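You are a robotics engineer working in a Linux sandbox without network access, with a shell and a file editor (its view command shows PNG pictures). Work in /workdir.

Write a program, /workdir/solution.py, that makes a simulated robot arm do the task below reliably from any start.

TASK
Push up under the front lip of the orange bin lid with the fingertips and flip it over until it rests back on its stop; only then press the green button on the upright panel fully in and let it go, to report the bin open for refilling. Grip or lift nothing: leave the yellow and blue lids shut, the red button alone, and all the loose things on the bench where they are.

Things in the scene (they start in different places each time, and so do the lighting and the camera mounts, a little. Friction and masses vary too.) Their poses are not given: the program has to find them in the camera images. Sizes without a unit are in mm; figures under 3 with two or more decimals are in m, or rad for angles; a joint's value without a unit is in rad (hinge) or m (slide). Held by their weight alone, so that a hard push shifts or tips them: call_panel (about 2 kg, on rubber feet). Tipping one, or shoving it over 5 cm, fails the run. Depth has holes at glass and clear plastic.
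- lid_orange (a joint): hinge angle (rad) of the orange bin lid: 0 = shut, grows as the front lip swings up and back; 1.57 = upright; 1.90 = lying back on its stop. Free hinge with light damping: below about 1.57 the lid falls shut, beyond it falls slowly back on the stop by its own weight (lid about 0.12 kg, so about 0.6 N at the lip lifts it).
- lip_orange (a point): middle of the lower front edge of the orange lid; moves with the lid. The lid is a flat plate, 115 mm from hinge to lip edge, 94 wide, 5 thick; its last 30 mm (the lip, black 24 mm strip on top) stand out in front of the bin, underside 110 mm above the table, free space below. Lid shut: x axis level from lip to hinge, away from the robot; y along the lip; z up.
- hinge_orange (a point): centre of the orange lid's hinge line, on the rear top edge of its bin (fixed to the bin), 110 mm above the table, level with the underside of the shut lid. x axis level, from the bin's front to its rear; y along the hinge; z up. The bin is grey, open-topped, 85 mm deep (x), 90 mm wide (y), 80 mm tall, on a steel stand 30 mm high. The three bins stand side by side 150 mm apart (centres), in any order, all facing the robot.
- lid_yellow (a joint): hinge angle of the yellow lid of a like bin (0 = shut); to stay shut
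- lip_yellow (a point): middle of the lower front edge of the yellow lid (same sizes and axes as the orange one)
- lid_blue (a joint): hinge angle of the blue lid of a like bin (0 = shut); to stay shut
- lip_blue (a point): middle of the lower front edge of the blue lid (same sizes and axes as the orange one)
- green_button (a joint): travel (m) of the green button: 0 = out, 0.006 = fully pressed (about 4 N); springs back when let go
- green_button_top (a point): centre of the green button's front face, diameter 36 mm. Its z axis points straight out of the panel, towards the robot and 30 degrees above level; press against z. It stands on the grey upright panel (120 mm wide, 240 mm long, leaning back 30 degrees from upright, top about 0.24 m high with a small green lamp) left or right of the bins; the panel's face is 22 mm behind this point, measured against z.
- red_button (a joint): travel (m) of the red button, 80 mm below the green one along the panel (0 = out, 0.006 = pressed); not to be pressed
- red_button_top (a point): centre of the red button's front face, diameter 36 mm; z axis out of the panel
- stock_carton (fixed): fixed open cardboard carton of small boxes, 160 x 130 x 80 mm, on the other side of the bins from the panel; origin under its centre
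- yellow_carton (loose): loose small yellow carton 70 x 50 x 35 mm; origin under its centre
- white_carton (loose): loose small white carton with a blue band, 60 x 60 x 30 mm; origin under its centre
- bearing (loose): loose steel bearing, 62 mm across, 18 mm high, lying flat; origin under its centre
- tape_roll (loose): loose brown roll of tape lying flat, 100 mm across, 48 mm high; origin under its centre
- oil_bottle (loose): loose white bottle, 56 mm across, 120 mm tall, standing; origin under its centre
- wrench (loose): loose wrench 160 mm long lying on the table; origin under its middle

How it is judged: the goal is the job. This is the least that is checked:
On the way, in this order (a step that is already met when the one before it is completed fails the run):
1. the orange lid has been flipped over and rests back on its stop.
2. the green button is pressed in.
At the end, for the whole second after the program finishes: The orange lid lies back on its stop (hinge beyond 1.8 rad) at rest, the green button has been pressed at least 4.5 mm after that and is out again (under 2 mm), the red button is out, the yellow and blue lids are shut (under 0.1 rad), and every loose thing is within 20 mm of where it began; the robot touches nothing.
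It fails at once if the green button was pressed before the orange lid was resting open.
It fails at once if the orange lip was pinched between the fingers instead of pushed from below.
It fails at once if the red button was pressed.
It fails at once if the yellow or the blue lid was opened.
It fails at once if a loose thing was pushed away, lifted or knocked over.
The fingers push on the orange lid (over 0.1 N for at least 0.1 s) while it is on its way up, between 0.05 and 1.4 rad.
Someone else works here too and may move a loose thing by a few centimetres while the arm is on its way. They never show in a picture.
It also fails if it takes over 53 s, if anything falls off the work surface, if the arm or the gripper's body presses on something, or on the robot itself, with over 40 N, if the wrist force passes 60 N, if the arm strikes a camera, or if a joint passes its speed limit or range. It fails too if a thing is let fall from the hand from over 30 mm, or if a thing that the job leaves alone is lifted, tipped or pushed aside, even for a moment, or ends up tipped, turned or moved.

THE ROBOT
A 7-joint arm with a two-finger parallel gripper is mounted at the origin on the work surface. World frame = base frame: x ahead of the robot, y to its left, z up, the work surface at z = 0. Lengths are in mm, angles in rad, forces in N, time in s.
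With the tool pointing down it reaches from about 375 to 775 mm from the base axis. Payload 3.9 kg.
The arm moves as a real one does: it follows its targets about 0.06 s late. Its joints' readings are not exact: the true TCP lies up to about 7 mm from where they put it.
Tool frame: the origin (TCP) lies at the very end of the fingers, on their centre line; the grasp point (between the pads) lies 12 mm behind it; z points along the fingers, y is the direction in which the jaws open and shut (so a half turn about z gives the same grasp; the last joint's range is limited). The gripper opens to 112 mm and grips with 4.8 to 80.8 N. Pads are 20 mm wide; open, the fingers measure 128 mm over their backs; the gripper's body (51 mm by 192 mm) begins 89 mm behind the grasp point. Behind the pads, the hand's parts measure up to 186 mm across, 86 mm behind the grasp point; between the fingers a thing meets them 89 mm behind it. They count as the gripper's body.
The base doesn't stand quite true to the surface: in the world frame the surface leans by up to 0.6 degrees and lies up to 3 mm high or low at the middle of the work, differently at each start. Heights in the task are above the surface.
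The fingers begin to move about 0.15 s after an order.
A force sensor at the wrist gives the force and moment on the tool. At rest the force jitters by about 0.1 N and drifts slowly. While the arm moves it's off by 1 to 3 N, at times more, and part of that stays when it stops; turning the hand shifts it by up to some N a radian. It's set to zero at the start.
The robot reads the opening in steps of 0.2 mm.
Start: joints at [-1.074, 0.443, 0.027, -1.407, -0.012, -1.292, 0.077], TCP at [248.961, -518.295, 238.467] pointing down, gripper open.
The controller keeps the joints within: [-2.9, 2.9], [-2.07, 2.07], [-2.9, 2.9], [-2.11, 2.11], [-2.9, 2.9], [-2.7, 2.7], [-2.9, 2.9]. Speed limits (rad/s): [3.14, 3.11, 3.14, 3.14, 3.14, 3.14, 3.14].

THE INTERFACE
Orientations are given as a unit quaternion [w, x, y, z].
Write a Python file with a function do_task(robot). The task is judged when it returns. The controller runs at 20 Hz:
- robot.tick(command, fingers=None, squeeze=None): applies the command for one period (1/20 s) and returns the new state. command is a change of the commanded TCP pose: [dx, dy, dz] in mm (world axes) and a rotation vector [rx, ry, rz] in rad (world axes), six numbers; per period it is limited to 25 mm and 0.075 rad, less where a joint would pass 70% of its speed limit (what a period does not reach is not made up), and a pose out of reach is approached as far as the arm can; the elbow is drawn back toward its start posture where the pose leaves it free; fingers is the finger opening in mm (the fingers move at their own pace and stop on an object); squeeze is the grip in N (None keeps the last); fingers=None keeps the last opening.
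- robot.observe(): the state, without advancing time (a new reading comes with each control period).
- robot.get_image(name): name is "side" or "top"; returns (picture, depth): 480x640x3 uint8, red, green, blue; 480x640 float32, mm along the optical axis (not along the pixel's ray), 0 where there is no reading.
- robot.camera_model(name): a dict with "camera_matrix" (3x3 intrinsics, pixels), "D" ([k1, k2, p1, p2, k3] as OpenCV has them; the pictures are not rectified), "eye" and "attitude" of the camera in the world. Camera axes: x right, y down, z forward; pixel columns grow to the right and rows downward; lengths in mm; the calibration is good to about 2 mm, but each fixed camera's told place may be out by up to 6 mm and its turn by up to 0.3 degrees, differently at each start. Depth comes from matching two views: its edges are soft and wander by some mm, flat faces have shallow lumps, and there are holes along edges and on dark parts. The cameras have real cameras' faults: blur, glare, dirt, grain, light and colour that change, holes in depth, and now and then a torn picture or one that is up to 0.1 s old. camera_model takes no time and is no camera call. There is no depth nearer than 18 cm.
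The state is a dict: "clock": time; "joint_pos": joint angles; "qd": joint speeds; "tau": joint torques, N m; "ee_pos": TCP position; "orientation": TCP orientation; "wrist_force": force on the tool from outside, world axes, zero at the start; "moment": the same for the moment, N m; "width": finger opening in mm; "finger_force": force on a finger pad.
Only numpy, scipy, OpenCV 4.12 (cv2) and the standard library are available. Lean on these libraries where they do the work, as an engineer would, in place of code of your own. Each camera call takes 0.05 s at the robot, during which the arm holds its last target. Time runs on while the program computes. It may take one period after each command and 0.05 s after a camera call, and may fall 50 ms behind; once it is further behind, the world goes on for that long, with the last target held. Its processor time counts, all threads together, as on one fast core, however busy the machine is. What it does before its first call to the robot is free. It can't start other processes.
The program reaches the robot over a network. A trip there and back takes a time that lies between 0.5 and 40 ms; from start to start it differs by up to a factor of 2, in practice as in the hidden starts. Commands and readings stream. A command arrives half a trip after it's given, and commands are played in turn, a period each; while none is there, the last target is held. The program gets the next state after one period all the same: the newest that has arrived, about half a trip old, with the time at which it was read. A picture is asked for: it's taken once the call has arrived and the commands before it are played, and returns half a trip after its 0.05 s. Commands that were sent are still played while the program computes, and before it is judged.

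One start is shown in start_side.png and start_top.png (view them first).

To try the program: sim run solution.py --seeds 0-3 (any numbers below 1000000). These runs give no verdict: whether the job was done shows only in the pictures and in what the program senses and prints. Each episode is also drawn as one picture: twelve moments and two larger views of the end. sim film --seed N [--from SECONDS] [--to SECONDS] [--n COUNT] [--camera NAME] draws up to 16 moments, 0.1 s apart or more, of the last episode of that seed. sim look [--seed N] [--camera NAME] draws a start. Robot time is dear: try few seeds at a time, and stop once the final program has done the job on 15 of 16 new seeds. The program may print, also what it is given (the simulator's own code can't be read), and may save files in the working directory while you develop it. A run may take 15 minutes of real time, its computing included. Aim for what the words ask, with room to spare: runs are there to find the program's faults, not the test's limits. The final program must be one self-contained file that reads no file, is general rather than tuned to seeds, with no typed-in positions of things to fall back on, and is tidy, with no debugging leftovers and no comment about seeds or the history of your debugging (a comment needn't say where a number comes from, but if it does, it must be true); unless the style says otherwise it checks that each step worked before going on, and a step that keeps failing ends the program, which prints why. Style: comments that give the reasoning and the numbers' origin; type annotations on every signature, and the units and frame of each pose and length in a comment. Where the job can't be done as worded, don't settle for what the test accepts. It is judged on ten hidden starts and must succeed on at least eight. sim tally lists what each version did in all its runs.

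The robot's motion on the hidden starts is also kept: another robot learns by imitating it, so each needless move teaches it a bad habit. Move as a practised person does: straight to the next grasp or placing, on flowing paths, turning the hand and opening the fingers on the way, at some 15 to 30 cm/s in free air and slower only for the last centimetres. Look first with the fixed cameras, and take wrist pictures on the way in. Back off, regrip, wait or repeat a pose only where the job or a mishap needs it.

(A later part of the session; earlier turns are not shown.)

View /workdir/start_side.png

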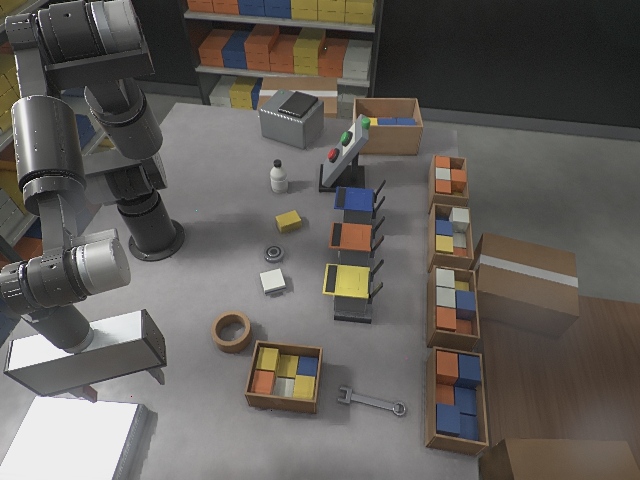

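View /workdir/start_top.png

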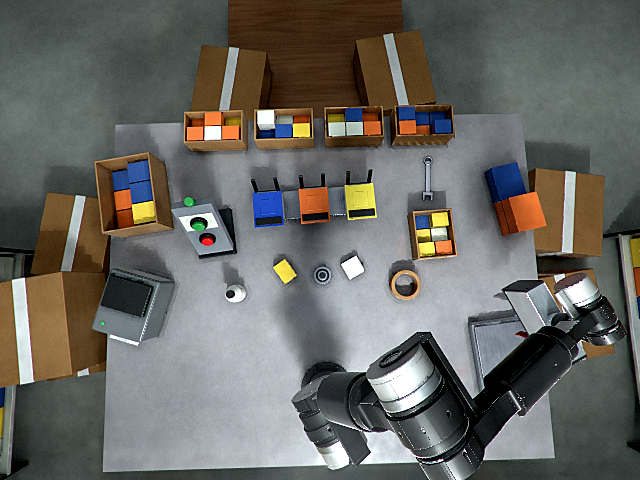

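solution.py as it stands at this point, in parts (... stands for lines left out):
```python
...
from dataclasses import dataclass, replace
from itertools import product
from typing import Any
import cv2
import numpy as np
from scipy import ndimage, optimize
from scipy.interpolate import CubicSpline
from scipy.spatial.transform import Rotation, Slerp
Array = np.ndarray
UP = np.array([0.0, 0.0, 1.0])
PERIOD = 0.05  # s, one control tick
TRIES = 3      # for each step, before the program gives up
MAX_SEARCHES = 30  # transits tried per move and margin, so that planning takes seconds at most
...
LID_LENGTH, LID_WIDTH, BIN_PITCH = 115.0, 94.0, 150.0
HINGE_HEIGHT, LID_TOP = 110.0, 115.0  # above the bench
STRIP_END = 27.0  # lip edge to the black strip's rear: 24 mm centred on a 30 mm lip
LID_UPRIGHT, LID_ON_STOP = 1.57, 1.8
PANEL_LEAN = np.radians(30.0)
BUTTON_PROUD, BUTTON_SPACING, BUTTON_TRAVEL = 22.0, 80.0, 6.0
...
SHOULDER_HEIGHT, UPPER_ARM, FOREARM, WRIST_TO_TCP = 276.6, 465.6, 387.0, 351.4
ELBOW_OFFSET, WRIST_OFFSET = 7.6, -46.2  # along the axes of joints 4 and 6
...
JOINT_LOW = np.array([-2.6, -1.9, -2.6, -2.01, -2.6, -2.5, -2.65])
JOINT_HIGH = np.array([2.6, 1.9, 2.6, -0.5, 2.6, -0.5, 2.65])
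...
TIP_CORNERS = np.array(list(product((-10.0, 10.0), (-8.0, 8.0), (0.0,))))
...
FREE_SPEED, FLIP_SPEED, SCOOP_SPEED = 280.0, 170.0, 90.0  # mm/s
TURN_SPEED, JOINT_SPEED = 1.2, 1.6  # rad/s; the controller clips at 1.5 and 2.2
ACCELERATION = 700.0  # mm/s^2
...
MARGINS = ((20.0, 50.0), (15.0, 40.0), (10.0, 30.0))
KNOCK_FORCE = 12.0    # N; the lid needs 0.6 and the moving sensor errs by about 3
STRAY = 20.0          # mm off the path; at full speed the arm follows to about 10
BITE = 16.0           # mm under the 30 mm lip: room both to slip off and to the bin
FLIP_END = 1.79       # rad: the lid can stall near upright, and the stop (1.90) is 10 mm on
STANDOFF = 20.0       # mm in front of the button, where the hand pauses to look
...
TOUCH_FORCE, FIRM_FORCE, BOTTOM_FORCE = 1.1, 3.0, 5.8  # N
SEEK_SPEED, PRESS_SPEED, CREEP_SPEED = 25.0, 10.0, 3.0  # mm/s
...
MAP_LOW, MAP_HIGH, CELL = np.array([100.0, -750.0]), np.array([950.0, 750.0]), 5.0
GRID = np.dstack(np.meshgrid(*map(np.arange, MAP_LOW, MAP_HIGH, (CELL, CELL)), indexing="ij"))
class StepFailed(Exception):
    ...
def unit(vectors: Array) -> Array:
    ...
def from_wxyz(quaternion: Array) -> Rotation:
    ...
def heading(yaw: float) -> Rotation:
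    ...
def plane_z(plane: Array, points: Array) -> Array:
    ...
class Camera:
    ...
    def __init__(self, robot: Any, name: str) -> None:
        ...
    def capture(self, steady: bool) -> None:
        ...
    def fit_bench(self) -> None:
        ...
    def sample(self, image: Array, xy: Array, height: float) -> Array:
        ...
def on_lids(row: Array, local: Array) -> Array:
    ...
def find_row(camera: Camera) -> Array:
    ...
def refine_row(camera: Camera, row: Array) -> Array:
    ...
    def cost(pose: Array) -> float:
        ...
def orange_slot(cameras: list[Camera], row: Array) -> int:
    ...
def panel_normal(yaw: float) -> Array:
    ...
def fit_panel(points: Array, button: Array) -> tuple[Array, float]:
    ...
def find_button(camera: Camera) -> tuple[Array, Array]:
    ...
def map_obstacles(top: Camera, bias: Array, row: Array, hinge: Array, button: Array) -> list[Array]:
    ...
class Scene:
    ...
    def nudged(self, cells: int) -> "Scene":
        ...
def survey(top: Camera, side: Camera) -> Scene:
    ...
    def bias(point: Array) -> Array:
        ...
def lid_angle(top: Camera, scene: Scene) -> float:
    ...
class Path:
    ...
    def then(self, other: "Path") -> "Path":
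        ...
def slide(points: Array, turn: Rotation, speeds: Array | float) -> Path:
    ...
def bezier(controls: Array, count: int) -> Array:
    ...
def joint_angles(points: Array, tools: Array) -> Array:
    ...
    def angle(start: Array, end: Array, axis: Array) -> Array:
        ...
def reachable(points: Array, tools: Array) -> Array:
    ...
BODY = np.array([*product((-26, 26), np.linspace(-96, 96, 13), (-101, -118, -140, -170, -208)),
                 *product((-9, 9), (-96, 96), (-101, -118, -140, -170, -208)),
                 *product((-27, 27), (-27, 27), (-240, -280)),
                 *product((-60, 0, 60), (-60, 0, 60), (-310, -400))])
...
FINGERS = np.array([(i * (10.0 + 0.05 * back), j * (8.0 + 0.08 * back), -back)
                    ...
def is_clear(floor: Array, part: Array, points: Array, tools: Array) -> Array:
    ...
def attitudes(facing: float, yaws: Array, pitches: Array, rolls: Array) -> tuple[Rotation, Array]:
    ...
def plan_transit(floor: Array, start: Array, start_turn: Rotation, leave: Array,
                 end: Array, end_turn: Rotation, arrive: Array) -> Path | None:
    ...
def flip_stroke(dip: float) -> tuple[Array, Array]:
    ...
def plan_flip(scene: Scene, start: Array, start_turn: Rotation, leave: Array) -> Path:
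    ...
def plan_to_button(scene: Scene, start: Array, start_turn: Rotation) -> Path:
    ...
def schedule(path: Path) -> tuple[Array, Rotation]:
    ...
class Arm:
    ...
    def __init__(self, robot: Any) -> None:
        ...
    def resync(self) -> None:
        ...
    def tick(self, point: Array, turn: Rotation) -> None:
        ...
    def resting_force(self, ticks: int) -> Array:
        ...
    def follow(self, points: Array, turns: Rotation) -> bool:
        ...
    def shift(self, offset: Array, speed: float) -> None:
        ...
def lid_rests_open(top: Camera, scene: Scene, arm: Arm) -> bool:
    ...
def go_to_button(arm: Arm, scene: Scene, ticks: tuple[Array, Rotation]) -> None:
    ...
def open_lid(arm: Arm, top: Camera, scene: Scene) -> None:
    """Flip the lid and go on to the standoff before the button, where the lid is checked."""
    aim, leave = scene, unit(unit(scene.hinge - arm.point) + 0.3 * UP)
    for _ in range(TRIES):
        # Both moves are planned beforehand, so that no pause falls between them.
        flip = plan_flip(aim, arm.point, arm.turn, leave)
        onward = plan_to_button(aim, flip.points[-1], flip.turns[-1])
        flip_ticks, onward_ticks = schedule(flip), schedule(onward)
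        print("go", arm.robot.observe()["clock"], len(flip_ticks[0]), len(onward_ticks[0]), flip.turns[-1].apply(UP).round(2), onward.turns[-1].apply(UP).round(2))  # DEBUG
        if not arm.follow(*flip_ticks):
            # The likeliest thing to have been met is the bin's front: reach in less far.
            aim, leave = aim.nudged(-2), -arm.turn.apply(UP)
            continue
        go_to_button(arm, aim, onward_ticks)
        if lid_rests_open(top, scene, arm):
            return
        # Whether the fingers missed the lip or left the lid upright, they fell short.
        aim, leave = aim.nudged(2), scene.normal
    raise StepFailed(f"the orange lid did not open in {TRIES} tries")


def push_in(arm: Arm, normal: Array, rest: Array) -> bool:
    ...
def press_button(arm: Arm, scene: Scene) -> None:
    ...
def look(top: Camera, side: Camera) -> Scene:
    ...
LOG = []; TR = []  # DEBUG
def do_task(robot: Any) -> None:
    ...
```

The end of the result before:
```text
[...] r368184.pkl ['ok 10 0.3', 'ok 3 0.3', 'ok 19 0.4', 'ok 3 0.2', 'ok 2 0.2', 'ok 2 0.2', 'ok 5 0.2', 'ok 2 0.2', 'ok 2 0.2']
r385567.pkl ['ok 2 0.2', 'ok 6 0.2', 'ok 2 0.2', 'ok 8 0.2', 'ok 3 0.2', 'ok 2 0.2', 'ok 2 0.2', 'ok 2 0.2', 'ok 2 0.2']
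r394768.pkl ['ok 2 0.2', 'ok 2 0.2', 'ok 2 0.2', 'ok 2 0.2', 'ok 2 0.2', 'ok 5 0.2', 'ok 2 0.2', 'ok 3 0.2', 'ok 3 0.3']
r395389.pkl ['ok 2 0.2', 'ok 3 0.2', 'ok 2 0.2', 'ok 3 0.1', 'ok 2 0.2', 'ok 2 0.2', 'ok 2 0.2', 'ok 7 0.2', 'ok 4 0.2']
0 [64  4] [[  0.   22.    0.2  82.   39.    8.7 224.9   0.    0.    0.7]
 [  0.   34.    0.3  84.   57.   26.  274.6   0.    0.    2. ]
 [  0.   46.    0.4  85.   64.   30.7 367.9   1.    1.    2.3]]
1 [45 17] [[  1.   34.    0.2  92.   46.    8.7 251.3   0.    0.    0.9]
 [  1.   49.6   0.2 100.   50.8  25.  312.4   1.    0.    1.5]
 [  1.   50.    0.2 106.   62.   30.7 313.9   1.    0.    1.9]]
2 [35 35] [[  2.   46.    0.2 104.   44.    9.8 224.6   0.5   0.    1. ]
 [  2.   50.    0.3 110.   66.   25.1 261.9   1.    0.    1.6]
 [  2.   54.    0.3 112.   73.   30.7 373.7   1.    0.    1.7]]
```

```bash
cd /workdir; sed 's/aim, leave = scene, unit/aim, leave = scene.nudged(-4), unit/' solution.py > inj_miss.py; sed 's/aim, leave = scene, unit/aim, leave = scene.nudged(4), unit/' solution.py > inj_hit.py; sed -i 's#data/r%d#data/i%d#' inj_*.py; sim run inj_miss.py --seeds 9; sim run inj_hit.py --seeds 8; cp solution.py dev.py; grep -v '# DEBUG' dev.py > solution.py; cat solution.py; awk 'length>110' solution.py | wc -l
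```

```text
seed 9: ran (20.22 s, 0.92 s of it while the program computed)
  peaks (forces smoothed over 0.04 s; joint_speed as a share of its limit): {'wrist_N': 6.6, 'joint_speed': 0.52}
  printed:
    scene 0.6667 [ 691.6 -163.1  106.3] 0.083 [537.4 379.7 191.4] [-0.86  0.07  0.5 ] [-6.8  1.5  3.5]
    go 1.0333 80 58 [ 0.78  0.5  -0.37] [ 0.64 -0.06 -0.77]
    lid 7.93 0.09629805529749007
    The orange lid is at 0.10 rad, not on its stop.
    go 8.3667 103 56 [ 0.78  0.5  -0.37] [ 0.64 -0.06 -0.77]
    lid 16.32 1.8815250854608279
    16.6:0.2 17.9:-0.1 19.1:0.1 20.4:1.3 21.6:2.2 22.5:2.1 23.1:2.7 23.5:3.1 23.9:3.2 24.4:3.1 24.7:3.4 24.9:3.5 25.1:3.5 25.2:3.9 25.3:3.7 25.5:3.8 25.6:4 25.8:4.2 26:4.4 26.1:4.1 26.3:4.2 26.4:5.4 26.5:6.3
    The orange lid lies on its stop, and the green button was pressed and let go.
seed 9 drawn, picture: /workdir/pics/film_22_9.png
1 run
seed 8: ran (14.07 s, 0.68 s of it while the program computed)
  peaks (forces smoothed over 0.04 s; joint_speed as a share of its limit): {'wrist_N': 11.78, 'joint_speed': 0.53}
  printed:
    scene 0.625 [649.8  46.6 109.3] 0.085 [ 488.4 -398.5  194.5] [-0.85 -0.17  0.5 ] [-1.2 -3.   0.6]
    go 0.9083 98 47 [ 0.44  0.78 -0.44] [ 0.85  0.17 -0.5 ]
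    Backing off: 17 N on the hand, 3 mm off its path.
    go 5.4 59 47 [ 0.39  0.84 -0.37] [ 0.85  0.17 -0.5 ]
    lid 10.7 1.90465587774466
    16.5:-0.3 17.8:-0.4 19:0.1 20.3:0.1 21.5:1.7 22.6:2.5 23.7:2.7 24.3:2.6 24.7:3 25.1:3.2 25.6:3.2 26.1:4.2 26.6:6
    The orange lid lies on its stop, and the green button was pressed and let go.
seed 8 drawn, picture: /workdir/pics/film_23_8.png
1 run
"""Flip the orange bin lid onto its stop, then press the green button.

The scene is measured with the two fixed cameras. The shut fingers scoop under
the lip and follow the lid's arc past upright; the hand crosses to the panel; a
picture confirms that the lid lies on its stop; the button is pressed by feel.

Units are mm, rad, N and s. "World" is the robot's base frame, "height" is the
distance above the bench. The tool frame has its origin (TCP) at the finger
ends, z along the fingers and y along the jaws' travel.
"""
from dataclasses import dataclass, replace
from itertools import product
from typing import Any

import cv2
import numpy as np
from scipy import ndimage, optimize
from scipy.interpolate import CubicSpline
from scipy.spatial.transform import Rotation, Slerp

Array = np.ndarray
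UP = np.array([0.0, 0.0, 1.0])
PERIOD = 0.05  # s, one control tick
TRIES = 3      # for each step, before the program gives up
MAX_SEARCHES = 30  # transits tried per move and margin, so that planning takes seconds at most

# Things, from the task's description (mm, rad).
LID_LENGTH, LID_WIDTH, BIN_PITCH = 115.0, 94.0, 150.0
HINGE_HEIGHT, LID_TOP = 110.0, 115.0  # above the bench
STRIP_END = 27.0  # lip edge to the black strip's rear: 24 mm centred on a 30 mm lip
LID_UPRIGHT, LID_ON_STOP = 1.57, 1.8
PANEL_LEAN = np.radians(30.0)
BUTTON_PROUD, BUTTON_SPACING, BUTTON_TRAVEL = 22.0, 80.0, 6.0

# The arm (mm), fitted to logged joint readings and TCP poses.
SHOULDER_HEIGHT, UPPER_ARM, FOREARM, WRIST_TO_TCP = 276.6, 465.6, 387.0, 351.4
ELBOW_OFFSET, WRIST_OFFSET = 7.6, -46.2  # along the axes of joints 4 and 6
# Joint bounds for planning (rad), inside the controller's by more than joint_angles errs
# (0.07 at the elbow). The arm is singular with the elbow straight or joint 6 at zero.
JOINT_LOW = np.array([-2.6, -1.9, -2.6, -2.01, -2.6, -2.5, -2.65])
JOINT_HIGH = np.array([2.6, 1.9, 2.6, -0.5, 2.6, -0.5, 2.65])
# Corners of the shut fingers' end, tool frame, mm: 20 wide and 2 x 8 thick.
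TIP_CORNERS = np.array(list(product((-10.0, 10.0), (-8.0, 8.0), (0.0,))))

# Motion.
FREE_SPEED, FLIP_SPEED, SCOOP_SPEED = 280.0, 170.0, 90.0  # mm/s
TURN_SPEED, JOINT_SPEED = 1.2, 1.6  # rad/s; the controller clips at 1.5 and 2.2
ACCELERATION = 700.0  # mm/s^2
# Room kept around the hand (the arm errs by up to 7 mm), and the further room for a loose thing
# being moved after the survey, mm. The later pairs serve where the first leaves no good way.
MARGINS = ((20.0, 50.0), (15.0, 40.0), (10.0, 30.0))
KNOCK_FORCE = 12.0    # N; the lid needs 0.6 and the moving sensor errs by about 3
STRAY = 20.0          # mm off the path; at full speed the arm follows to about 10
BITE = 16.0           # mm under the 30 mm lip: room both to slip off and to the bin
FLIP_END = 1.79       # rad: the lid can stall near upright, and the stop (1.90) is 10 mm on
STANDOFF = 20.0       # mm in front of the button, where the hand pauses to look

# Pressing. The spring gives about 1.5 N at first touch and 4 N at the end. From about 10 N
# the panel rocks, and the force then rises by over 10 N a mm, so the end is met at a creep.
TOUCH_FORCE, FIRM_FORCE, BOTTOM_FORCE = 1.1, 3.0, 5.8  # N
SEEK_SPEED, PRESS_SPEED, CREEP_SPEED = 25.0, 10.0, 3.0  # mm/s

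# The part of the bench that is mapped: world x and y of its corners, and cell size, mm.
MAP_LOW, MAP_HIGH, CELL = np.array([100.0, -750.0]), np.array([950.0, 750.0]), 5.0
GRID = np.dstack(np.meshgrid(*map(np.arange, MAP_LOW, MAP_HIGH, (CELL, CELL)), indexing="ij"))


class StepFailed(Exception):
    """A step could not be done; the message says why."""


def unit(vectors: Array) -> Array:
    """Vectors (last axis) scaled to length one."""
    return vectors / np.maximum(np.linalg.norm(vectors, axis=-1, keepdims=True), 1e-9)


def from_wxyz(quaternion: Array) -> Rotation:
    """The rotation of a [w, x, y, z] quaternion."""
    return Rotation.from_quat(np.roll(quaternion, -1))


def heading(yaw: float) -> Rotation:
    """A turn by yaw (rad) about world z."""
    return Rotation.from_rotvec(yaw * UP)


# ---------------------------------------------------------------- perception

def plane_z(plane: Array, points: Array) -> Array:
    """World z (mm) under world points (mm) of the plane z = a x + b y + c."""
    return points[..., 0] * plane[0] + points[..., 1] * plane[1] + plane[2]


class Camera:
    """A fixed camera, its last picture, and that picture's points in the world."""

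    def __init__(self, robot: Any, name: str) -> None:
        model = robot.camera_model(name)
        self.robot, self.name = robot, name
        self.matrix, self.distortion = model["camera_matrix"], model["D"]
        self.eye = np.asarray(model["eye"])  # world, mm
        self.axes = from_wxyz(model["attitude"]).as_matrix()  # camera to world
        pixels = np.dstack(np.meshgrid(np.arange(640.0), np.arange(480.0)))
        ideal = cv2.undistortPoints(pixels.reshape(-1, 1, 2), self.matrix, self.distortion)
        # World direction of each pixel, per mm of depth.
        self.rays = np.dstack([ideal.reshape(480, 640, 2), np.ones((480, 640))]) @ self.axes.T

    def capture(self, steady: bool) -> None:
        """Take a picture; if steady, the median of three, which outvotes a torn one."""
        shots = [self.robot.get_image(self.name) for _ in range(3 if steady else 1)]
        colour, depth = [
            np.maximum(np.minimum(s[0], s[1]), np.minimum(np.maximum(s[0], s[1]), s[2]))
            if steady else s[0] for s in zip(*shots)]
        self.colour = colour.astype(np.float32)
        depth = cv2.medianBlur(depth, 3)
        depth[depth <= 0] = np.nan
        self.points = self.eye + self.rays * depth[..., None]  # world, mm; NaN in holes

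    def fit_bench(self) -> None:
        """Fit the bench plane; heights above it are free of the camera's own height error."""
        points = self.points[::4, ::4].reshape(-1, 3)
        # The bench in front of the robot, out to the arm's reach.
        points = points[(points[:, 0] > 200) & (np.hypot(points[:, 0], points[:, 1]) < 850)]
        self.bench = np.zeros(3)
        for band in (20.0, 8.0, 5.0):  # mm, narrowing to twice the depth noise
            near = points[np.abs(points[:, 2] - plane_z(self.bench, points)) < band]
            if len(near) < 300:
                raise StepFailed(f"the {self.name} camera does not see the bench")
            self.bench = np.linalg.lstsq(np.c_[near[:, :2], np.ones(len(near))], near[:, 2])[0]
        self.height = self.points[..., 2] - plane_z(self.bench, self.points)

    def sample(self, image: Array, xy: Array, height: float) -> Array:
        """The image's values at an N x M x 2 array of world xy (mm) at a height (mm)."""
        world = np.dstack([xy, plane_z(self.bench, xy) + height]).reshape(-1, 3)
        pixels = cv2.projectPoints((world - self.eye) @ self.axes, np.zeros(3), np.zeros(3),
                                   self.matrix, self.distortion)[0]
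        return cv2.remap(image, pixels.reshape(xy.shape).astype(np.float32), None, cv2.INTER_LINEAR)


# A "row" is the pose of the three shut lids: world x and y (mm) of the middle lid's
# centre, and the yaw (rad) of the direction from lip to hinge.

def on_lids(row: Array, local: Array) -> Array:
    """World xy (mm, 3 x N x 2) on each lid of N points given from a lid's centre (mm)."""
    slots = np.array([[0.0, -BIN_PITCH], [0.0, 0.0], [0.0, BIN_PITCH]])
    return row[:2] + (slots[:, None] + local) @ heading(row[2]).as_matrix()[:2, :2].T


def find_row(camera: Camera) -> Array:
    """Find the row roughly, as three lid-sized plateaus at lid height."""
    level = (np.abs(camera.height - LID_TOP) < 12.0).astype(np.float32)
    plan = camera.sample(level, GRID, LID_TOP)
    outline = np.array([[-1, -1], [-1, 1], [1, 1], [1, -1]]) * [LID_LENGTH / 2, LID_WIDTH / 2]
    half = np.array([35, 50])  # cells; holds the row at every yaw tried
    best, row = 0.0, np.zeros(3)
    for yaw in np.radians(np.arange(-30, 31, 3)):
        template = np.zeros(2 * half + 1, np.float32)
        corners = on_lids(np.array([0.0, 0.0, yaw]), outline) / CELL + half
        cv2.fillPoly(template, np.round(corners[..., ::-1]).astype(np.int32), 1.0)
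        _, score, _, at = cv2.minMaxLoc(cv2.matchTemplate(plan, template, cv2.TM_CCOEFF_NORMED))
        if score > best:
            best, row = score, np.r_[MAP_LOW + (half + at[::-1]) * CELL, yaw]
    if best < 0.65:
        raise StepFailed(f"no row of three shut lids is seen (best match {best:.2f})")
    return row


def refine_row(camera: Camera, row: Array) -> Array:
    """Fit the row to the lids' colour edges, which are sharper than their depth edges."""
    chroma = cv2.GaussianBlur(camera.colour.max(2) - camera.colour.min(2), (0, 0), 0.8)
    front, rear, side = STRIP_END - LID_LENGTH / 2, LID_LENGTH / 2, LID_WIDTH / 2
    along, across = np.linspace(front + 8, rear - 8, 10), np.linspace(8 - side, side - 8, 10)
    edge = np.array([*product(along, (-side, side)), *product((front, rear), across)])
    inward = np.array([(0, 1), (0, -1)] * 10 + [(1, 0)] * 10 + [(-1, 0)] * 10)
    probes = np.vstack([edge + 4.0 * inward, edge - 4.0 * inward])  # mm to either side

    def cost(pose: Array) -> float:
        inside, outside = np.hsplit(camera.sample(chroma, on_lids(pose, probes), LID_TOP), 2)
        return float(np.mean(outside - inside))

    simplex = row + np.vstack([np.zeros(3), np.diag([5.0, 5.0, 0.03])])
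    return optimize.minimize(cost, row, method="Nelder-Mead",
                             options={"initial_simplex": simplex, "xatol": 0.1, "fatol": 0.05}).x


def orange_slot(cameras: list[Camera], row: Array) -> int:
    """Which lid is orange. They are ranked against each other, as the light's colour varies."""
    patch = np.array(list(product(np.linspace(-20, 45, 8), np.linspace(-35, 35, 8))))  # mm
    red, green, blue = sum(np.median(camera.sample(camera.colour, on_lids(row, patch), LID_TOP), 1)
                           for camera in cameras).T
    warm = np.argsort(red - blue)[1:]
    # Green's place between blue and red: about 0.4 for orange and 0.9 for yellow,
    # but closer together where the picture is overexposed.
    yellowness = (green - blue)[warm] / np.maximum((red - blue)[warm], 1.0)
    if np.ptp(yellowness) < 0.06:
        raise StepFailed("the orange lid cannot be told from the yellow one")
    return int(warm[np.argmin(yellowness)])


def panel_normal(yaw: float) -> Array:
    """World direction out of the face of a panel turned by yaw (rad)."""
    return heading(yaw).apply([-np.cos(PANEL_LEAN), 0.0, np.sin(PANEL_LEAN)])


def fit_panel(points: Array, button: Array) -> tuple[Array, float]:
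    """Normal and offset (mm) of the panel's face, from world points (mm) around a button."""
    fit = optimize.least_squares(lambda v: (points - button) @ panel_normal(v[0]) + v[1],
                                 [0.0, BUTTON_PROUD], loss="cauchy", f_scale=3.0, x_scale=[0.02, 1.0])
    normal = panel_normal(fit.x[0])
    return normal, float(button @ normal - fit.x[1])


def find_button(camera: Camera) -> tuple[Array, Array]:
    """The green button's face centre (world, mm) and its outward normal.

    Unlike the green lamp, it stands proud of the panel's face and has the red button below it.
    """
    raised = (camera.height > 40.0) & (camera.height < 300.0)  # the panel is 240 mm high
    # The grey bench gives the white balance; the button's white label must not pass for green.
    grey = np.median(camera.colour[::4, ::4][np.abs(camera.height[::4, ::4]) < 5.0], axis=0)
    balanced = np.minimum(camera.colour * (grey.max() / grey), 255.0)  # glare stays white
    red, green, blue = cv2.split(cv2.GaussianBlur(balanced, (0, 0), 0.8))
    is_green = raised & (green - np.maximum(red, blue) > 12.0 + 0.08 * green)
    is_red = raised & (red - np.maximum(green, blue) > 12.0 + 0.08 * red)
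    points, red_points = camera.points[raised], camera.points[is_red]
    closed = cv2.morphologyEx(is_green.astype(np.uint8), cv2.MORPH_CLOSE, np.ones((3, 3)))
    _, labels, stats, _ = cv2.connectedComponentsWithStats(closed)
    # The button covers about 100 pixels; the centroid of a very different blob is not its centre.
    for label in np.flatnonzero((stats[:, cv2.CC_STAT_AREA] >= 40) & (stats[:, cv2.CC_STAT_AREA] <= 180)):
        blob = labels == label
        rough = np.nanmedian(camera.points[blob], 0)
        distance = np.linalg.norm(points - rough, axis=1)
        face = points[(distance > 30.0) & (distance < 120.0) & (points[:, 2] < rough[2] + 20.0)]
        if len(face) < 100:
            continue
        normal, offset = fit_panel(face, rough)
        if rough @ normal - offset < 6.0:
            continue
        # Depth is rounded off on so small a thing, so its ray is cut with the panel's plane
        # instead. The blob includes the cap's side: its centroid is some 4 mm behind the face.
        ray = camera.rays[blob].mean(0)
        depth = (offset + BUTTON_PROUD - 4.0 - camera.eye @ normal) / (ray @ normal)
        centre = camera.eye + depth * ray + 4.0 * normal
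        red_centre = centre - BUTTON_SPACING * unit(UP - normal[2] * normal)
        if np.sum(np.linalg.norm(red_points - red_centre, axis=1) < 25.0) >= 15:
            return centre, normal
    raise StepFailed("no green button with a red one below it is seen")


def map_obstacles(top: Camera, bias: Array, row: Array, hinge: Array, button: Array) -> list[Array]:
< truncated lines 276-492 >
...  `dip` mm below the lid, BITE past the lip's edge, and rises on an arc about the hinge.
    """
    angle = np.linspace(0.0, FLIP_END, 36)
    # Above the bin's rim there is room to move 9 mm further in from the edge.
    radius = LID_LENGTH - BITE - np.interp(angle, (0.4, 1.0), (0.0, 9.0))
    arc = np.c_[-radius * np.cos(angle), np.zeros_like(angle), radius * np.sin(angle)]
    inner, front = BITE - LID_LENGTH, -LID_LENGTH - 25.0
    scoop = bezier(np.array([[front, 0.0, 10.0 - dip], [front + 16.0, 0.0, -dip - 2.0],
                             [inner, 0.0, -dip - 5.0], [inner, 0.0, 3.0 - dip]]), 16)
    rise = np.linspace(scoop[-1], arc[0], int(dip / 4))[1:-1]
    speeds = np.r_[np.full(len(scoop) + len(rise), SCOOP_SPEED),
                   np.interp(angle, (0.1, 0.4), (SCOOP_SPEED, FLIP_SPEED))]
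    return np.vstack([scoop, rise, arc]), speeds


def plan_flip(scene: Scene, start: Array, start_turn: Rotation, leave: Array) -> Path:
    """One flowing path from a TCP pose (world, mm), under the lip and over the top.

    The flatter the fingers lie across the lip, the more they push from below. Flat fingers
    pointing straight at the bin would put the wrist nearer the shoulder than the elbow can
    fold, so the hand comes in diagonally, as flat as reach and clearance allow.
    """
    turns, angles = attitudes(scene.yaw, np.arange(-84, 85, 4), np.arange(18, 63, 4), np.arange(-60, 61, 15))
    to_world = heading(scene.yaw).as_matrix()
    # A first sifting, by reach to a point in front of the lip.
    front = scene.hinge + to_world @ [-LID_LENGTH - 15.0, 0.0, -30.0]
    sifted = np.flatnonzero(reachable(np.tile(front, (len(turns), 1)), turns.as_matrix()))
    # Each attitude is tried with three aims, in mm from the lip's middle away from the wrist. Past the
    # middle takes the hand's body off the next lid; under the near end the fingers need dip less.
    turns, (yaw, _, roll) = turns[np.tile(sifted, 3)], angles[np.tile(sifted, 3)].T
    aim = np.repeat((14.0, -22.0, -30.0), len(sifted)) * np.sin(yaw)
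    tools = turns.as_matrix()
    to_lid = (to_world.T @ tools).transpose(0, 2, 1)
    corners = TIP_CORNERS @ to_lid  # from the TCP, in the lid's axes
    lead = corners[np.arange(len(tools)), np.argmax(corners @ [1.0, 0.0, 0.3], axis=1)]
    # Sloping fingers driven against the lip's edge would wedge by friction. They dip far enough
    # to meet it only on the way up, even if it reaches 4 mm further and lower than measured.
    x, y, z = np.moveaxis(FINGERS @ to_lid - lead[:, None], 2, 0)
    under_lid = (x > -BITE - 4.0) & (np.abs(y + aim[:, None]) < LID_WIDTH / 2 + 4.0)
    needed = np.max(z * under_lid, axis=1) + 4.0
    dip = np.maximum(needed, 20.0)
    origins = scene.hinge + np.outer(aim, to_world[:, 1]) - lead @ to_world.T
    lowest = origins + np.outer(-dip, UP) + (BITE - LID_LENGTH) * to_world[:, 0]
    # Any deeper than 65 mm, the fingertips would near the bins' stand.
    usable = np.flatnonzero((dip < 65.0) & reachable(lowest - 30.0 * to_world[:, 0], tools))
    # Contact near the fingertips (mm) is weighed against an aim off the middle (mm), turning the
    # hand (rad) and less room.
    cost = needed + 0.015 * aim ** 2 + 10.0 * np.abs(yaw) + 4.0 * (np.abs(roll) + (turns * start_turn.inv()).magnitude())
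    choices = sorted((cost[i] + 8.0 * level ** 2, level, i) for level, floor in enumerate(scene.floors)
                     for i in usable[is_clear(floor, BODY, lowest[usable], tools[usable])])
    searches = [0] * len(scene.floors)
    for _, level, i in choices:
        if searches[level] == MAX_SEARCHES:
            continue
        floor = scene.floors[level]
        stroke, speeds = flip_stroke(dip[i])
        points = origins[i] + stroke @ to_world.T
        held = np.broadcast_to(tools[i], (len(points), 3, 3))
        if is_clear(floor, BODY, points, held).all() and reachable(points, held).all():
            searches[level] += 1
            arrive = unit(points[1] - points[0])
            transit = plan_transit(floor, start, start_turn, leave, points[0], turns[i], arrive)
            if transit is not None:
                return transit.then(slide(points, turns[i], speeds))
    raise StepFailed("there is no clear way under the orange lip")


def plan_to_button(scene: Scene, start: Array, start_turn: Rotation) -> Path:
    """A path from the end of the flip (TCP, world, mm) to the standoff before the button."""
    inward = -scene.normal
    turns, _ = attitudes(np.arctan2(inward[1], inward[0]), np.arange(-20, 21, 10),
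                         np.arange(30, 61, 5), np.arange(-90, 90, 15))
    tools = turns.as_matrix()
    # Slanted fingers touch with one edge of their end, so that edge is aimed at the centre.
    corners = TIP_CORNERS @ tools.transpose(0, 2, 1)
    weights = np.exp(corners @ inward / 2.0)  # corners within about 2 mm of the foremost count
    lead = np.sum(corners * weights[..., None], 1) / weights.sum(1, keepdims=True)
    ends = scene.button + STANDOFF * scene.normal - lead
    pressed = ends + (STANDOFF + 20.0) * inward  # mm: the travel, and room for error
    slant = np.arccos(np.clip(tools[:, :, 2] @ inward, -1.0, 1.0))
    swing = (turns * start_turn.inv()).as_rotvec()
    cost = slant + 0.4 * np.linalg.norm(swing, axis=1)
    # Joint 7 makes up for what joints 1 and 5 turn the hand. Where its end angle is a full turn
    # from that estimate, the way there would wind it through its limit.
    travel = joint_angles(ends, tools) - joint_angles(start[None], start_turn.as_matrix()[None])
    winds = np.abs(travel[:, 6] - (travel[:, 0] - travel[:, 4] - swing[:, 2])) > np.pi
    usable = np.flatnonzero(~winds & reachable(ends, tools) & reachable(pressed, tools))
    leave = heading(scene.yaw).apply(unit(np.array([-1.0, 0.0, 0.3])))
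    for floor in scene.floors:
        if not is_clear(floor, BODY, start[None], start_turn.as_matrix()[None]).all():
            continue
        clear = usable[is_clear(floor, BODY, ends[usable], tools[usable])
                       & is_clear(floor, BODY, pressed[usable], tools[usable])]
        for i in clear[np.argsort(cost[clear])][:MAX_SEARCHES]:
            transit = plan_transit(floor, start, start_turn, leave, ends[i], turns[i], inward)
            if transit is not None:
                return transit
    raise StepFailed("there is no clear way to the green button")


def schedule(path: Path) -> tuple[Array, Rotation]:
    """The TCP pose (world, mm) for each tick, from rest to rest within all the speed limits."""
    # Resampled finely, so that the speed can change smoothly.
    knots = np.arange(len(path.points))
    fine = np.linspace(0, knots[-1], 6 * knots[-1] + 1)
    curve, slerp = CubicSpline(knots, path.points), Slerp(knots, path.turns)
    points, turns = curve(fine), slerp(fine)
    moves = np.diff(points, axis=0)
    # Turning and joint travel count as distance, at the rate that matches their limits.
    steps = np.max([np.linalg.norm(moves, axis=1),
                    (turns[1:] * turns[:-1].inv()).magnitude() * FREE_SPEED / TURN_SPEED,
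                    np.abs(np.diff(joint_angles(points, turns.as_matrix()), axis=0)).max(1)
                    * FREE_SPEED / JOINT_SPEED], axis=0)
    bend = np.linalg.norm(np.diff(unit(moves), axis=0), axis=1) / steps[1:] + 1e-9  # 1/mm
    speed = np.minimum(np.interp(fine, knots, path.speeds), np.r_[0.0, np.sqrt(ACCELERATION / bend), 0.0])
    # The highest speed from which every limit before and after can be met.
    room = 2 * ACCELERATION * np.r_[0.0, np.cumsum(steps)]
    speed = np.sqrt(np.min(speed ** 2 + np.abs(room[:, None] - room), axis=1))
    times = np.r_[0.0, np.cumsum(2 * steps / (speed[1:] + speed[:-1]))]
    at = np.interp(np.linspace(0.0, times[-1], int(times[-1] / PERIOD) + 2)[1:], times, fine)
    return curve(at), slerp(at)


# -------------------------------------------------------------------- acting

class Arm:
    """Sends poses to the robot as increments, and keeps track of the commanded pose."""

    def __init__(self, robot: Any) -> None:
        self.robot = robot
        self.state = robot.observe()
        self.resync()

    def resync(self) -> None:
        """Take the pose of the arm at rest (TCP, world, mm) as the commanded one."""
        self.point = np.array(self.state["ee_pos"])
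        self.turn = from_wxyz(self.state["orientation"])

    def tick(self, point: Array, turn: Rotation) -> None:
        """Command a TCP pose (world, mm) for one period, with the fingers shut."""
        command = np.r_[point - self.point, (turn * self.turn.inv()).as_rotvec()]
        self.state = self.robot.tick(command, fingers=0.0)
        self.point, self.turn = point, turn

    def resting_force(self, ticks: int) -> Array:
        """Hold still for some ticks; the mean wrist force (N, world) over them."""
        forces = []
        for _ in range(ticks):
            self.tick(self.point, self.turn)
            forces.append(self.state["wrist_force"])
        return np.mean(forces, axis=0)

    def follow(self, points: Array, turns: Rotation) -> bool:
        """Play a schedule. If the hand knocks or strays, go back 40 mm and return False."""
        for i, point in enumerate(points):
            self.tick(point, turns[i])
            off_path = np.linalg.norm(points[max(i - 8, 0):i + 1] - self.state["ee_pos"], axis=1).min()
            force = np.linalg.norm(self.state["wrist_force"])
            if force > KNOCK_FORCE or off_path > STRAY:
                print(f"Backing off: {force:.0f} N on the hand, {off_path:.0f} mm off its path.")
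                for j in range(i - 1, -1, -1):
                    self.tick(points[j], turns[j])
                    if np.linalg.norm(points[j] - point) > 40.0:
                        break
                self.resting_force(8)
                self.resync()
                return False
        return True

    def shift(self, offset: Array, speed: float) -> None:
        """Move straight by a world offset (mm), at up to speed (mm/s)."""
        line = np.linspace(self.point, self.point + offset, 8)
        for point in schedule(slide(line, self.turn, speed))[0]:
            self.tick(point, self.turn)


def lid_rests_open(top: Camera, scene: Scene, arm: Arm) -> bool:
    """Whether the lid lies on its stop. One that may still be falling back is given 2 s."""
    for _ in range(6):
        angle = lid_angle(top, scene)
        if angle > LID_ON_STOP:
            return True
        if angle < LID_UPRIGHT:
            break
        arm.resting_force(5)
    if np.isnan(angle):
        raise StepFailed("the orange lid is not seen")
    print(f"The orange lid is at {angle:.2f} rad, not on its stop.")
    return False


def go_to_button(arm: Arm, scene: Scene, ticks: tuple[Array, Rotation]) -> None:
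    """Play the schedule that leads to the standoff, planning afresh after a mishap."""
    for _ in range(TRIES):
        if arm.follow(*ticks):
            return
        ticks = schedule(plan_to_button(scene, arm.point, arm.turn))
    raise StepFailed(f"the hand did not get to the button in {TRIES} tries")


def open_lid(arm: Arm, top: Camera, scene: Scene) -> None:
    """Flip the lid and go on to the standoff before the button, where the lid is checked."""
    aim, leave = scene, unit(unit(scene.hinge - arm.point) + 0.3 * UP)
    for _ in range(TRIES):
        # Both moves are planned beforehand, so that no pause falls between them.
        flip = plan_flip(aim, arm.point, arm.turn, leave)
        onward = plan_to_button(aim, flip.points[-1], flip.turns[-1])
        flip_ticks, onward_ticks = schedule(flip), schedule(onward)
        if not arm.follow(*flip_ticks):
            # The likeliest thing to have been met is the bin's front: reach in less far.
            aim, leave = aim.nudged(-2), -arm.turn.apply(UP)
            continue
        go_to_button(arm, aim, onward_ticks)
        if lid_rests_open(top, scene, arm):
            return
        # Whether the fingers missed the lip or left the lid upright, they fell short.
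        aim, leave = aim.nudged(2), scene.normal
    raise StepFailed(f"the orange lid did not open in {TRIES} tries")


def push_in(arm: Arm, normal: Array, rest: Array) -> bool:
    """Push against a world normal until it goes no further; whether it gave as a button does.

    `rest` is the wrist force (N, world) with nothing touched.
    """
    home, depth = arm.point, 0.0  # depth: commanded mm from home
    free = [rest @ normal] * 3    # N; the sensor's offset shifts once the arm moves
    touched = firm = 0.0          # actual mm from home at which the force was last below each level
    speed = SEEK_SPEED
    while depth < STANDOFF + BUTTON_TRAVEL + 14.0:  # the panel's face would be at 22
        depth += PERIOD * speed
        arm.tick(home - depth * normal, arm.turn)
        reached = (home - arm.state["ee_pos"]) @ normal
        reading = arm.state["wrist_force"] @ normal
        force = reading - np.median(free)
        if force < FIRM_FORCE:
            firm = reached
        if force < TOUCH_FORCE:
            touched, speed = reached, SEEK_SPEED
            free.append(reading)
        elif force > BOTTOM_FORCE or reached - firm > BUTTON_TRAVEL:
            # The second case is a panel that gives way before BOTTOM_FORCE is reached.
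            return reached - touched > 0.75 * BUTTON_TRAVEL
        else:
            speed = PRESS_SPEED if depth - touched < BUTTON_TRAVEL - 0.5 else CREEP_SPEED
    return False


def press_button(arm: Arm, scene: Scene) -> None:
    """From the standoff, press the button to its end by feel, let go and back off."""
    home = arm.point
    for _ in range(TRIES):
        rest = arm.resting_force(2)
        pressed = push_in(arm, scene.normal, rest)
        arm.shift(home - arm.point, FLIP_SPEED)
        if np.linalg.norm(arm.resting_force(3) - rest) > BOTTOM_FORCE:
            raise StepFailed("the hand still touches something after backing off the button")
        if pressed:
            return
        print("The button's full travel was not felt.")
    raise StepFailed(f"the green button did not go in, in {TRIES} tries")


def look(top: Camera, side: Camera) -> Scene:
    """Survey the scene, with fresh pictures if the first ones do not serve."""
    for _ in range(TRIES - 1):
        try:
            return survey(top, side)
        except StepFailed as error:
            print(f"Looking again: {error}.")
    return survey(top, side)


def do_task(robot: Any) -> None:
    """Do the job, or stop and print why not."""
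    top, side = Camera(robot, "top"), Camera(robot, "side")
    try:
        scene = look(top, side)
        arm = Arm(robot)
        open_lid(arm, top, scene)
        press_button(arm, scene)
        print("The orange lid lies on its stop, and the green button was pressed and let go.")
    except StepFailed as error:
        print(f"Stopped: {error}.")
2
```

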